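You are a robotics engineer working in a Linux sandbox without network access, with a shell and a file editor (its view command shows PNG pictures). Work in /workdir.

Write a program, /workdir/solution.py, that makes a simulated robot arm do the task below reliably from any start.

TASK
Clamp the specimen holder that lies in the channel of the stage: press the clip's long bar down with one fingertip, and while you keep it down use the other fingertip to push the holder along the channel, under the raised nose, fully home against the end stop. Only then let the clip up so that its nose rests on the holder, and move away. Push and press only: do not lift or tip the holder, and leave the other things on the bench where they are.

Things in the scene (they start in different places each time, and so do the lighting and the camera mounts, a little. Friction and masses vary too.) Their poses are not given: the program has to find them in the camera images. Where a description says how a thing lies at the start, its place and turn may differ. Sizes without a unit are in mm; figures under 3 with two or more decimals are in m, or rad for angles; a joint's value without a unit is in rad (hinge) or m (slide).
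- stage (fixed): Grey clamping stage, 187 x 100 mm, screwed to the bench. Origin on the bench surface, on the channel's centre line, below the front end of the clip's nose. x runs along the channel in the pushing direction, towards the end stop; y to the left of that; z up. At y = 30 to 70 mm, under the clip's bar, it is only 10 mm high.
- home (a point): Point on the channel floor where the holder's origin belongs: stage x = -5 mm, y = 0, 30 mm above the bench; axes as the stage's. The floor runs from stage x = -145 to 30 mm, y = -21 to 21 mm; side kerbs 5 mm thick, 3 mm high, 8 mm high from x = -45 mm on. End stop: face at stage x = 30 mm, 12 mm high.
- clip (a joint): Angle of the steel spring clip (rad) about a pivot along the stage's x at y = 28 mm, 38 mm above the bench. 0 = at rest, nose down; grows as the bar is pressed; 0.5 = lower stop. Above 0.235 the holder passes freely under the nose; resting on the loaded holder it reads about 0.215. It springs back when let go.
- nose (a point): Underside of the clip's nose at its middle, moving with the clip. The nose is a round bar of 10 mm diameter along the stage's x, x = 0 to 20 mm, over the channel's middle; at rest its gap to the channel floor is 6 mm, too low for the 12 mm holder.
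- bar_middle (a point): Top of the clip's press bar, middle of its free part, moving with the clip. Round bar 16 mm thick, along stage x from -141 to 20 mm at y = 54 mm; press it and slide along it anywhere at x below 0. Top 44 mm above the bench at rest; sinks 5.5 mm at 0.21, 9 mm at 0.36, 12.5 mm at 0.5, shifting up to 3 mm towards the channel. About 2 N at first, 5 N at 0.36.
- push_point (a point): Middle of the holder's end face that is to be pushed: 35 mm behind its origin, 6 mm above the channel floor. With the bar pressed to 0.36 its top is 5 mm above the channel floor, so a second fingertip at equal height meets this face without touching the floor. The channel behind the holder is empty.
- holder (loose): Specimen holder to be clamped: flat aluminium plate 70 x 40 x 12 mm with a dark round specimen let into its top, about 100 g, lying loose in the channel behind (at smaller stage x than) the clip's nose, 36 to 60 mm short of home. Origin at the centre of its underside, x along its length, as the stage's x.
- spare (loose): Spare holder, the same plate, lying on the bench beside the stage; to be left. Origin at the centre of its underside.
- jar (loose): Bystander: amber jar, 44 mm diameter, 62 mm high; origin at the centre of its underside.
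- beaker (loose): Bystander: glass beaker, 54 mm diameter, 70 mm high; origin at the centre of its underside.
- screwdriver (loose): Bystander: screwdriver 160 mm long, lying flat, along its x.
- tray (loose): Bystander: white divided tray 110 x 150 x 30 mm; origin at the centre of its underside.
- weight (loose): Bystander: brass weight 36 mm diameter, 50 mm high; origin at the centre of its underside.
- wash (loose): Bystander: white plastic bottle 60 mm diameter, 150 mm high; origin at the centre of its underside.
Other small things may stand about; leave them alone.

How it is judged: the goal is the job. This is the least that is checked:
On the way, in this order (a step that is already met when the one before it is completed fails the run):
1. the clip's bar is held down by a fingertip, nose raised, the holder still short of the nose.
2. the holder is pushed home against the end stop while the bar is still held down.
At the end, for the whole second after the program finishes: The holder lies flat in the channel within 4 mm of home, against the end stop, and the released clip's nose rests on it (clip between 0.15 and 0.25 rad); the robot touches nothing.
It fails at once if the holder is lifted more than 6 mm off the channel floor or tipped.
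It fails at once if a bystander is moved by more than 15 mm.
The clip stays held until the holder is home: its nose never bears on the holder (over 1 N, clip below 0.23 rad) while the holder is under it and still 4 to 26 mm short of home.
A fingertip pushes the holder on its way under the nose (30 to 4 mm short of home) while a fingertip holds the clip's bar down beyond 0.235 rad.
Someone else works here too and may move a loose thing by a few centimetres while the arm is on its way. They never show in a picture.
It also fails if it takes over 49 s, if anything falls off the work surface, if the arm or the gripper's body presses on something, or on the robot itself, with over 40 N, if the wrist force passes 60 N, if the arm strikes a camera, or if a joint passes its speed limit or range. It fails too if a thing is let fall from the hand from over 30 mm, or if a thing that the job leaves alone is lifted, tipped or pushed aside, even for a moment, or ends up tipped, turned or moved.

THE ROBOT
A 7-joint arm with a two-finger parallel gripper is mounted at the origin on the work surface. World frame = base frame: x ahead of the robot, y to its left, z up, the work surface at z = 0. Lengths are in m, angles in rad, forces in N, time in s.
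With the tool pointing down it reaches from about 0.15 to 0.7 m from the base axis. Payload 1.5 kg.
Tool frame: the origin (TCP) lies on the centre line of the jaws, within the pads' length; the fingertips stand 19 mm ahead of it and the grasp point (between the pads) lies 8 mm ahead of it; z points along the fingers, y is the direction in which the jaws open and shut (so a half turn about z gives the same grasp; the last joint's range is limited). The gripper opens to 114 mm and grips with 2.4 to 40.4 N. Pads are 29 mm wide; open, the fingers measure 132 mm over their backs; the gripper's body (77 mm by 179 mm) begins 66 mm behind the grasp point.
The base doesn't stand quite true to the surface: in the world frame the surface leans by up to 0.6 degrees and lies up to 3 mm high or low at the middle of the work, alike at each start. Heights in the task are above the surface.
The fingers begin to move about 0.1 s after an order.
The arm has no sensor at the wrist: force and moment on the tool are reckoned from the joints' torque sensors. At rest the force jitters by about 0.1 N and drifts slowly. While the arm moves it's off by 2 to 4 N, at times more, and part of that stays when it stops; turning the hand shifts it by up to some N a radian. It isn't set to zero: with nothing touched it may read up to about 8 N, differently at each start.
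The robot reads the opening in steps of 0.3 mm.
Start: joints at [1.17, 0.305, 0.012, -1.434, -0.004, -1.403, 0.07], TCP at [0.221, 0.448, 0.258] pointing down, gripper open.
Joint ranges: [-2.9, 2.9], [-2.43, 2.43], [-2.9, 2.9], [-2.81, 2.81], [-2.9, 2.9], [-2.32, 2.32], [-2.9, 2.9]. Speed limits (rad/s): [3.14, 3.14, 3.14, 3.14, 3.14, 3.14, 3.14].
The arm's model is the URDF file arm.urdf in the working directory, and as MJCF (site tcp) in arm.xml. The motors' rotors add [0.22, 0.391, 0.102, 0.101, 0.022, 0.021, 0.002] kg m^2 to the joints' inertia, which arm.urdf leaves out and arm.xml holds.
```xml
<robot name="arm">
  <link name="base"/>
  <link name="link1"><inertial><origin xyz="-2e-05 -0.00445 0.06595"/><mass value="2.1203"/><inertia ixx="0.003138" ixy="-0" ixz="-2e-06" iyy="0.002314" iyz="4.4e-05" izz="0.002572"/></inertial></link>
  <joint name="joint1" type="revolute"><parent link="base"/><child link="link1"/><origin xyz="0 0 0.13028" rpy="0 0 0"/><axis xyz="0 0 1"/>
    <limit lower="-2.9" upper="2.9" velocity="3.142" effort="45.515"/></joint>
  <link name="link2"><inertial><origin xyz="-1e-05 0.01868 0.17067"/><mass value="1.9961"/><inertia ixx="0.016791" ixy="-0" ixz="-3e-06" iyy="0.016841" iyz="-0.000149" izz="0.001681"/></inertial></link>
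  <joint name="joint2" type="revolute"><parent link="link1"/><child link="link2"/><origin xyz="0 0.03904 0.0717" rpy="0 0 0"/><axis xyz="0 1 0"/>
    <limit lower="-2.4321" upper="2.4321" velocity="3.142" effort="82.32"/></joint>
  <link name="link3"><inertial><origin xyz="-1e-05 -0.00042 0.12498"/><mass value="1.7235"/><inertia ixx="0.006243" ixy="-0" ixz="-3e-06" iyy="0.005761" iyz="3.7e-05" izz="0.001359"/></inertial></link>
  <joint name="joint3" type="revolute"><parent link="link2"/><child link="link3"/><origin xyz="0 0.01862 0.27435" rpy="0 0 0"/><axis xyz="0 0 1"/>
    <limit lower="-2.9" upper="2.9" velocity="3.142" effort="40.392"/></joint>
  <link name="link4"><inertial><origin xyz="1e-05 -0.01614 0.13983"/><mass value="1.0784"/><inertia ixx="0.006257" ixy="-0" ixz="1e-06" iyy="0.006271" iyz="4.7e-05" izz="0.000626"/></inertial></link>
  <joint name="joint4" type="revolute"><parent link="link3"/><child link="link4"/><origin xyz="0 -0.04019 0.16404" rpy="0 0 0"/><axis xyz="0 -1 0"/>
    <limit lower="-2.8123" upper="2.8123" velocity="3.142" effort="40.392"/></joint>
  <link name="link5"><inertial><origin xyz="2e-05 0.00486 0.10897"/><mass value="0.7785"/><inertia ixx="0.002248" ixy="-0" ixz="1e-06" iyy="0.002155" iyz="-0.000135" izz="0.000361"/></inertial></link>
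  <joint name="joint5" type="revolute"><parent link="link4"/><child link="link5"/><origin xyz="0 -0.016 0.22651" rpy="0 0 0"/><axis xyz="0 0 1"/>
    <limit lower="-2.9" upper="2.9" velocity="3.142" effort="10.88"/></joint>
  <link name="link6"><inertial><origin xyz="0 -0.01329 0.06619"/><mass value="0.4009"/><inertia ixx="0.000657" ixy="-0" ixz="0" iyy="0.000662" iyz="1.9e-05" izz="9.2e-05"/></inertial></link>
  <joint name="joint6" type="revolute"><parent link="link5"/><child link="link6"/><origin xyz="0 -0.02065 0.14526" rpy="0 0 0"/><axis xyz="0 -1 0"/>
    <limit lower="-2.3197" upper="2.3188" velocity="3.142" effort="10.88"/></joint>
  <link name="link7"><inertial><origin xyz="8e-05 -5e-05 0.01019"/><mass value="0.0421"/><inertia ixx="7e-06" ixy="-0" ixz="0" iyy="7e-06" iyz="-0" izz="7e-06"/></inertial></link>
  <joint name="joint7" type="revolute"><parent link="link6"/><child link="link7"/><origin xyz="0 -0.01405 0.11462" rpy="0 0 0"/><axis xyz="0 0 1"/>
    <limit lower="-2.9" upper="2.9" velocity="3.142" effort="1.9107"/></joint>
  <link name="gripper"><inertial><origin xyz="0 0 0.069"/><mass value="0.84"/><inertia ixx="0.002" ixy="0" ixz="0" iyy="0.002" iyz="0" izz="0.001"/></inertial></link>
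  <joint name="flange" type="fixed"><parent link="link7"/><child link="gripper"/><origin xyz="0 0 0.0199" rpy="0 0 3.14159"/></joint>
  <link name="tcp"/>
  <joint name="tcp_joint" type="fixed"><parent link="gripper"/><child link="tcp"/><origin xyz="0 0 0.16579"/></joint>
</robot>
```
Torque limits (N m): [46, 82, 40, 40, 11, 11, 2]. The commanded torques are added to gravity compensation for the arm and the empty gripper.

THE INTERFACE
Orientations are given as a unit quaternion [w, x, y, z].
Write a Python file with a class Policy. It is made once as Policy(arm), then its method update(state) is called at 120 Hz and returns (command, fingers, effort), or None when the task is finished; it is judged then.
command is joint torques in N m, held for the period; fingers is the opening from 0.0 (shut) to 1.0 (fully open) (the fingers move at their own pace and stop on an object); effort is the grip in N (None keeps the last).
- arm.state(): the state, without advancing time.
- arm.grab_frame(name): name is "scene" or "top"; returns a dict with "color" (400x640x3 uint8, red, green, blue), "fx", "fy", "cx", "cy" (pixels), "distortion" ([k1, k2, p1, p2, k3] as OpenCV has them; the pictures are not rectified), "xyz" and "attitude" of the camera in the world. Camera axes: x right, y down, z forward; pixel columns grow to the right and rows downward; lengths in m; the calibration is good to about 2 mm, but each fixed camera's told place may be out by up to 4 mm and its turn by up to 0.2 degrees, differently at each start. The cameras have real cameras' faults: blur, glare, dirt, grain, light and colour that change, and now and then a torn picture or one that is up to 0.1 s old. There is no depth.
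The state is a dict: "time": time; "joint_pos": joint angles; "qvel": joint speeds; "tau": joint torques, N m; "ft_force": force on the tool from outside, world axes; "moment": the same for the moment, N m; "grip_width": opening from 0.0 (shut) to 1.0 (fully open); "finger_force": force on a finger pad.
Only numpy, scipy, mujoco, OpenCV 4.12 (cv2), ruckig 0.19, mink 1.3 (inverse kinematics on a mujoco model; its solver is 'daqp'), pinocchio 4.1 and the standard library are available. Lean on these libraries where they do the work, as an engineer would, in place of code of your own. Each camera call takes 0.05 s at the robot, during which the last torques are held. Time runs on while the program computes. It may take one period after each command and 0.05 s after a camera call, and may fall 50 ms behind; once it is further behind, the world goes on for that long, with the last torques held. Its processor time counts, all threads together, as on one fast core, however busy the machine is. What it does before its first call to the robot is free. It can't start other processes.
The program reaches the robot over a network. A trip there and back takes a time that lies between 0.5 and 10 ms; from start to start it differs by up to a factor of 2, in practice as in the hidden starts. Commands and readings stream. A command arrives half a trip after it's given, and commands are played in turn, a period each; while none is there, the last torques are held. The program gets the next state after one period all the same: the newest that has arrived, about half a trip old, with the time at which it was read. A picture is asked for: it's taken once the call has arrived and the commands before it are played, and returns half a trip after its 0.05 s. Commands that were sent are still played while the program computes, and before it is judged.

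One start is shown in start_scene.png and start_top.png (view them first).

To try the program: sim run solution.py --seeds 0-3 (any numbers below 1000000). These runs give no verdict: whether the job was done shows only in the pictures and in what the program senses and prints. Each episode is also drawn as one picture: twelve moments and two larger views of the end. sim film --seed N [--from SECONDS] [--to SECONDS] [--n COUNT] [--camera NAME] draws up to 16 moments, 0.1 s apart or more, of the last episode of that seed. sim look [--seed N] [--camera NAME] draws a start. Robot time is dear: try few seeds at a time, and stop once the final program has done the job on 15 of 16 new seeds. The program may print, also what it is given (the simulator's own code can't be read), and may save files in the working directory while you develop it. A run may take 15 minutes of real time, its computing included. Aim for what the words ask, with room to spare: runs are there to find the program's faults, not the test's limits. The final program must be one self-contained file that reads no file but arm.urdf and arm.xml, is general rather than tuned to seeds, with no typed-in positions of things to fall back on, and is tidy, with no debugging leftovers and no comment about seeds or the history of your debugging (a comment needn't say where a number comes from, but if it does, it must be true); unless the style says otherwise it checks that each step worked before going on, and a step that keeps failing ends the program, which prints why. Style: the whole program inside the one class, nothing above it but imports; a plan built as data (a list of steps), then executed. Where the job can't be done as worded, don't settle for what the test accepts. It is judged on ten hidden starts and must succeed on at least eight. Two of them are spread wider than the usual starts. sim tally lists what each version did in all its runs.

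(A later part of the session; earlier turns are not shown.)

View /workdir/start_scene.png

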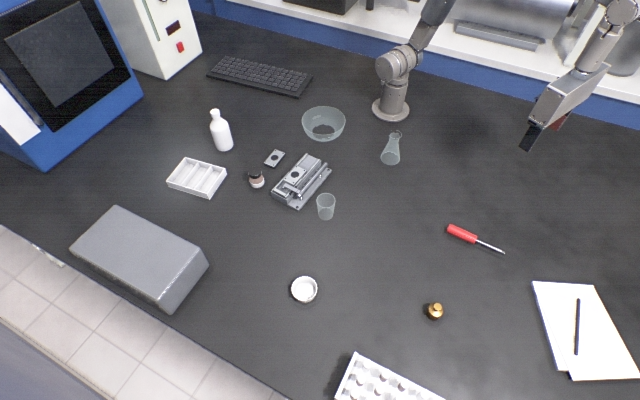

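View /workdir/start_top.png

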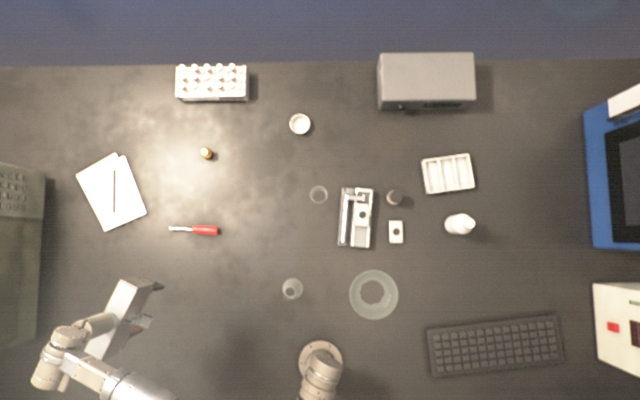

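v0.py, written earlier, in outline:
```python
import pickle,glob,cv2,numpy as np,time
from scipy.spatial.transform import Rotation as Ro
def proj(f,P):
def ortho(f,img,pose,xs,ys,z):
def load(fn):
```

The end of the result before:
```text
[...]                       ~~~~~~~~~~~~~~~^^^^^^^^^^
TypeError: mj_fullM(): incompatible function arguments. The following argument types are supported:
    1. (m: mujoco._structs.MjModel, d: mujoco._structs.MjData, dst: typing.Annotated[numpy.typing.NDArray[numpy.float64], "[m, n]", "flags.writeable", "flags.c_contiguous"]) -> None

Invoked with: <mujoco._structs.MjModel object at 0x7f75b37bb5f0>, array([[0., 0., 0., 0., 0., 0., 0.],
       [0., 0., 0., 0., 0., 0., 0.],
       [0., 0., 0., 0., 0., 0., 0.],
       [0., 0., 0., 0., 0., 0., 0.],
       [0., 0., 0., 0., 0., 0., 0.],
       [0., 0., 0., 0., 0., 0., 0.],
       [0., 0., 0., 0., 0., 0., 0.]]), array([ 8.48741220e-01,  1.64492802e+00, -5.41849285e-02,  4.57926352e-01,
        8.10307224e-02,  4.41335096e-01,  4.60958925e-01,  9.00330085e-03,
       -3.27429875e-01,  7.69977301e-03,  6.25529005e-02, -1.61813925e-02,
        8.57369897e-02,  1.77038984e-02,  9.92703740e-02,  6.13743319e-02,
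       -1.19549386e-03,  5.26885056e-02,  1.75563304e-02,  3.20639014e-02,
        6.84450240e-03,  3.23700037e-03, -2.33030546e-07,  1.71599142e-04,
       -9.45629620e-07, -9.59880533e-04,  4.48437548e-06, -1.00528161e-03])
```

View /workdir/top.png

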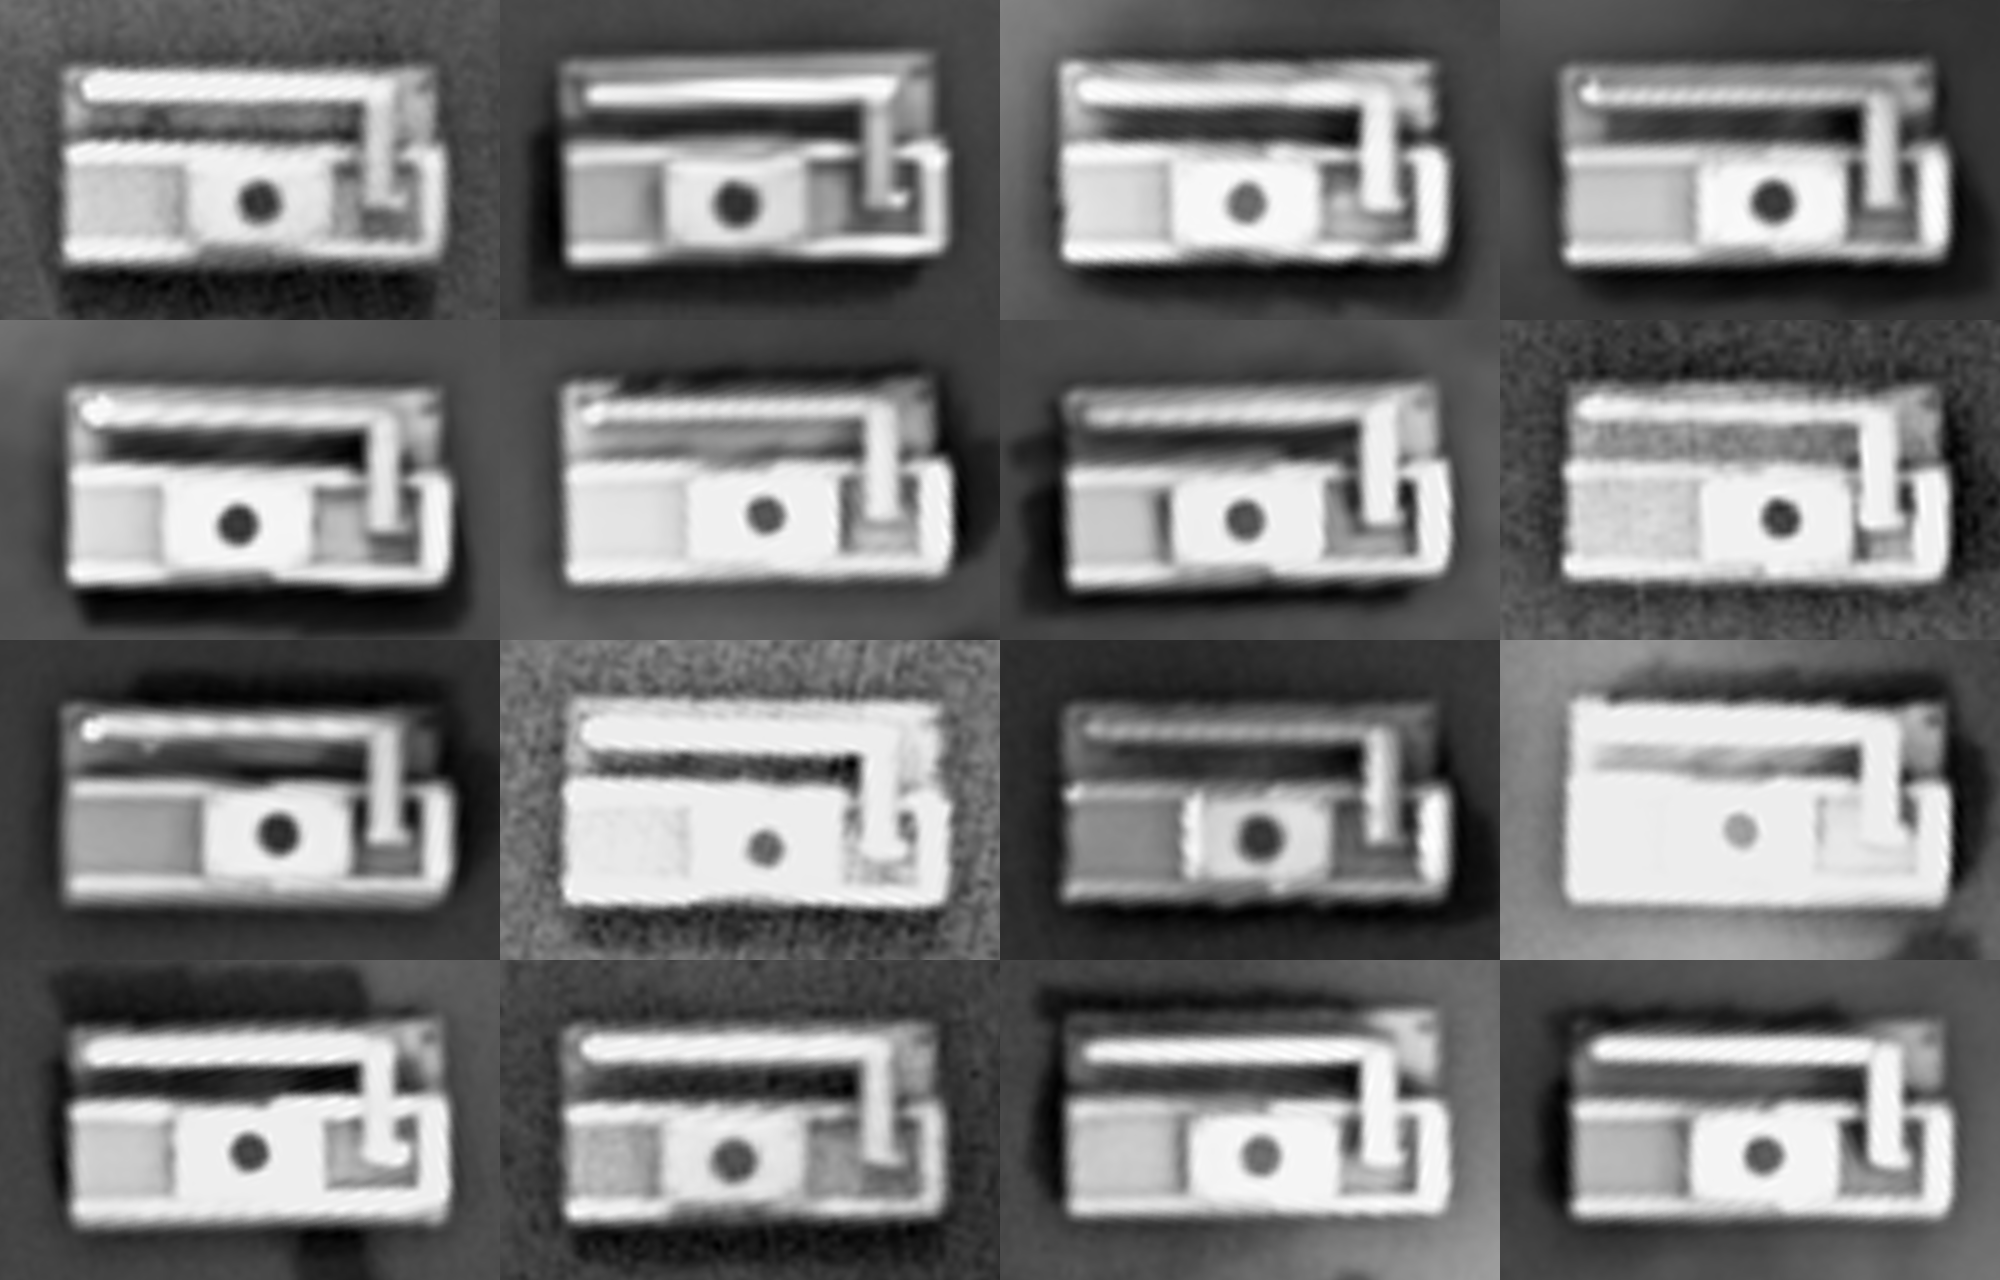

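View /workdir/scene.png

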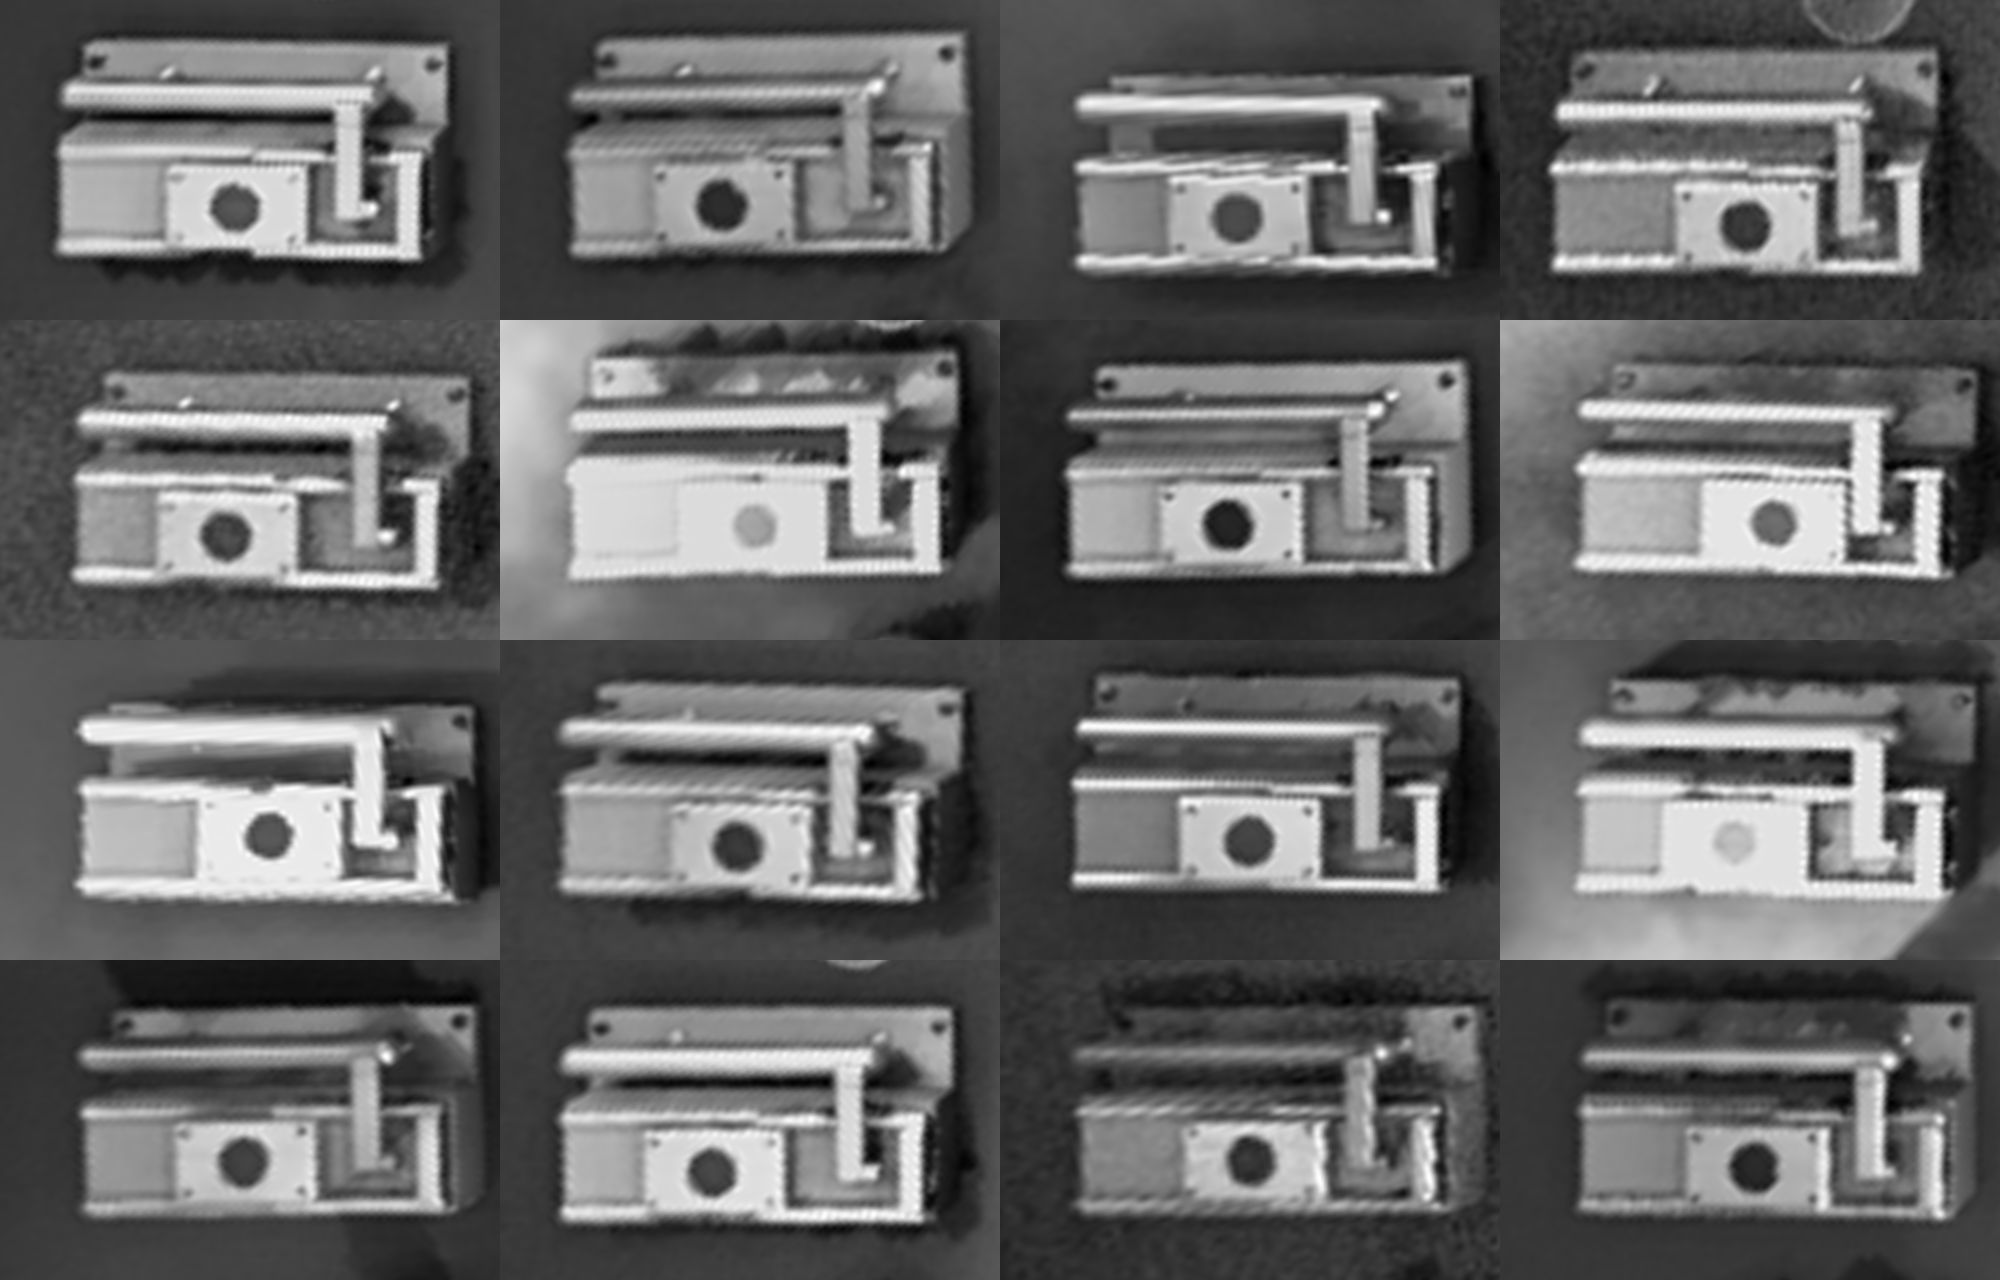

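```bash
cd /workdir; python -c "
import mujoco; print(mujoco.__version__, mujoco.mj_multiRay.__doc__)"
cat > v1.py <<'E'
from v0 import *
import mujoco
from scipy.optimize import least_squares
BOX=[(-145,42,30,70,0,10),(-145,42,-30,30,0,30),(-145,-45,21,26,30,33),(-145,-45,-26,-21,30,33),(-45,30,21,26,30,38),(-45,30,-26,-21,30,38),(30,40,-26,26,30,42),(3,17,0,54,42,46),(-35,35,-20,20,30,42)]
def build(BOX):
    g=['<geom type="plane" size="0 0 1"/>']
    for b in BOX:
        b=np.reshape(b,(3,2))/1e3; g.append('<geom type="box" pos="%g %g %g" size="%g %g %g"/>'%(*b.mean(1),*(b[:,1]-b[:,0])/2))
    g.append('<geom type="cylinder" pos="0 0 .042" size=".012 .0003"/>')
    g.append('<geom type="capsule" fromto="-.133 .054 .036 .012 .054 .036" size=".008"/><geom type="capsule" fromto=".005 0 .041 .015 0 .041" size=".005"/>')
    m=mujoco.MjModel.from_xml_string('<mujoco><worldbody>%s</worldbody></mujoco>'%''.join(g)); d=mujoco.MjData(m); mujoco.mj_forward(m,d); return m,d
m,d=build(BOX)
xs=np.arange(-.165,.075,.001); ys=np.arange(-.045,.1,.001); Z=.036
X,Y=np.meshgrid(xs,ys); P=np.stack([X,Y,0*X+Z],-1).reshape(-1,3)
def basis(f,pose,hx):
    d.geom_xpos[9:11,0]=hx
    eye=Ro.from_euler('z',-pose[2]).apply(f['xyz']-[pose[0],pose[1],0]); V=P-eye; V/=np.linalg.norm(V,axis=1)[:,None]
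    n=len(V); gid=np.zeros(n,np.int32); dist=np.zeros(n); nor=np.zeros(3*n)
    mujoco.mj_multiRay(m,d,eye,V.ravel(),None,1,-1,gid,dist,nor,n,10.)
    nor=nor.reshape(-1,3); L=[]
    for k in range(m.ngeom):
        M=gid==k
        if k==0: L+=[M,M*P[:,0],M*P[:,1]]
        elif m.geom_type[k]==mujoco.mjtGeom.mjGEOM_CAPSULE: L+=[M,M*nor[:,1],M*nor[:,2]]
        else: L+=[M&(abs(nor[:,a])>.9) for a in range(3)]
    L=[l for l in L if np.count_nonzero(l)>20]
    B=np.stack([cv2.GaussianBlur(l.reshape(X.shape).astype(np.float32),(0,0),1.8)[::2,::2].ravel() for l in L],1)
    return np.linalg.qr(B)[0]
def disc(f,im,pose):
    x=np.arange(-.13,.03,.001); v=ortho(f,im,pose,x,np.arange(-.024,.0245,.001),.042)
    g=np.arange(-17,18); T=cv2.GaussianBlur((np.hypot(*np.meshgrid(g,g))>12).astype(np.float32),(0,0),2)
    r=cv2.matchTemplate(v,T,cv2.TM_CCOEFF_NORMED); _,s,_,l=cv2.minMaxLoc(r); return x[l[0]+17],l[1]-7,s
def fit(f,im,pose):
    pose=np.array(pose)
    for it in range(2):
        hx,hy,s=disc(f,im,pose); Q=basis(f,pose,hx)
        def res(p):
            v=ortho(f,im,pose+p*[.001,.001,.01],xs[::2],ys[::2],Z).ravel(); v=v/v.std(); return v-Q@(Q.T@v)
        def jac(p): return np.stack([(res(p+e)-res(p-e)) for e in np.eye(3)*.5],1)
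        r=least_squares(res,np.zeros(3),jac,loss='soft_l1',f_scale=.2,max_nfev=12,xtol=1e-2); pose=pose+r.x*[.001,.001,.01]
    v=ortho(f,im,pose,xs[::2],ys[::2],Z); vv=v.ravel()
    return pose,disc(f,im,pose),r.fun.std(),v,(Q@(Q.T@vv)).reshape(v.shape)
if __name__=='__main__':
  poses=np.load('poses.npy'); o={'top':[],'scene':[]}
  for fn,p in zip(sorted(glob.glob('data/cap*.pkl')),poses):
    D=load(fn); t=time.process_time(); R={n:fit(*D[n],p) for n in D}
    a,b=R['top'],R['scene']
    print(np.round((a[0]-p)*[1e3,1e3,57.3],1),np.round((a[0]-b[0])*[1e3,1e3,57.3],1),np.round(a[1],3),np.round(b[1],3),round(a[2],2),round(b[2],2),round(time.process_time()-t,2))
    for n in D:
        v,w=R[n][3:]; o[n].append(np.hstack([v,w,v-w+v.mean()])[::-1]/v.std()-v.mean()/v.std())
  im=np.vstack([np.mean(o['top'],0),o['top'][0],np.mean(o['scene'],0),o['scene'][0],o['scene'][6]])
  cv2.imwrite('z.png',cv2.resize(np.clip(im*55+100,0,255).astype(np.uint8),None,fx=4,fy=4,interpolation=cv2.INTER_CUBIC))
E
OMP_NUM_THREADS=1 python v1.py
```

View /workdir/z.png

```text
3.10.0 mj_multiRay(m: mujoco._structs.MjModel, d: mujoco._structs.MjData, pnt: typing.Annotated[numpy.typing.NDArray[numpy.float64], "[3, 1]"], vec: typing.Annotated[numpy.typing.NDArray[numpy.float64], "[m, 1]"], geomgroup: typing.Annotated[numpy.typing.NDArray[numpy.uint8], "[6, 1]"] | None, flg_static: bool, bodyexclude: typing.SupportsInt | typing.SupportsIndex, geomid: typing.Annotated[numpy.typing.NDArray[numpy.int32], "[m, 1]", "flags.writeable"], dist: typing.Annotated[numpy.typing.NDArray[numpy.float64], "[m, 1]", "flags.writeable"], normal: typing.Annotated[numpy.typing.NDArray[numpy.float64], "[m, 1]", "flags.writeable"] | None, nray: typing.SupportsInt | typing.SupportsIndex, cutoff: typing.SupportsFloat | typing.SupportsIndex) -> None

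Intersect multiple rays emanating from a single point, compute normals if given. Similar semantics to mj_ray, but vec, normal and dist are arrays. Geoms further than cutoff are ignored.

[-0.5 -0.1 -0.1] [ 3.6 -3.3  0.3] [-0.052 -2.     0.973] [-0.052 -1.     0.981] 0.35 0.41 0.14
[0.2 2.2 1.1] [-0.2  1.2  0.1] [-0.064 -2.     0.989] [-0.063  3.     0.976] 0.36 0.43 0.12
[-0.3  0.1  0.4] [-5.5  4.5  0.1] [-0.059 -1.     0.948] [-0.057 -2.     0.975] 0.4 0.38 0.13
[ 0.  -0.3  0.8] [7.7 1.7 0.4] [-0.046  0.     0.984] [-0.047 -2.     0.971] 0.34 0.39 0.17
[ 0.4 -2.2 -0.7] [-3.1  1.6 -0. ] [-0.064 -2.     0.944] [-0.065 -1.     0.979] 0.39 0.41 0.14
[1.7 0.7 0.7] [-3.4 -3.5 -0.4] [-0.051  1.     0.903] [-0.051 -1.     0.964] 0.31 0.43 0.17
[1.5 0.7 1.4] [ 0.8 -2.7  0.4] [-0.06  -1.     0.941] [-0.059 -1.     0.981] 0.37 0.35 0.13
[-1.2 -1.2 -0.8] [-5.4 -3.4 -0.1] [-0.04   1.     0.921] [-0.04  -1.     0.979] 0.27 0.36 0.17
[-0.8 -0.7 -0.7] [-4.2 -0.9 -0.1] [-0.043  1.     0.965] [-0.042  1.     0.977] 0.29 0.33 0.15
[ 0.6 -1.2 -1.4] [ 3.8 -2.  -0.5] [-0.049 -3.     0.88 ] [-0.05  -2.     0.983] 0.42 0.42 0.15
[-0.7 -0.3 -0.1] [-3.5 -3.4 -0.1] [-0.052  0.     0.989] [-0.053  0.     0.978] 0.28 0.36 0.15
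[-1.   0.6 -0.8] [-4.3  3.7  0.2] [-0.059  2.     0.822] [-0.06   5.     0.946] 0.36 0.4 0.17
[1.3 2.4 1.2] [-3.6  4.   0.4] [-0.057  0.     0.901] [-0.056  3.     0.979] 0.29 0.4 0.15
[-1.1  1.4  0.5] [1.8 1.1 0.3] [-0.063 -2.     0.985] [-0.065 -1.     0.988] 0.32 0.39 0.12
[-1.1  2.9  0.4] [-3.9 -2.5 -0.3] [-0.05   1.     0.941] [-0.05  -1.     0.982] 0.34 0.41 0.16
[ 2.4 -0.5 -0.4] [-2.4 -1.8  0.1] [-0.052  1.     0.919] [-0.051 -1.     0.98 ] 0.3 0.41 0.17
```

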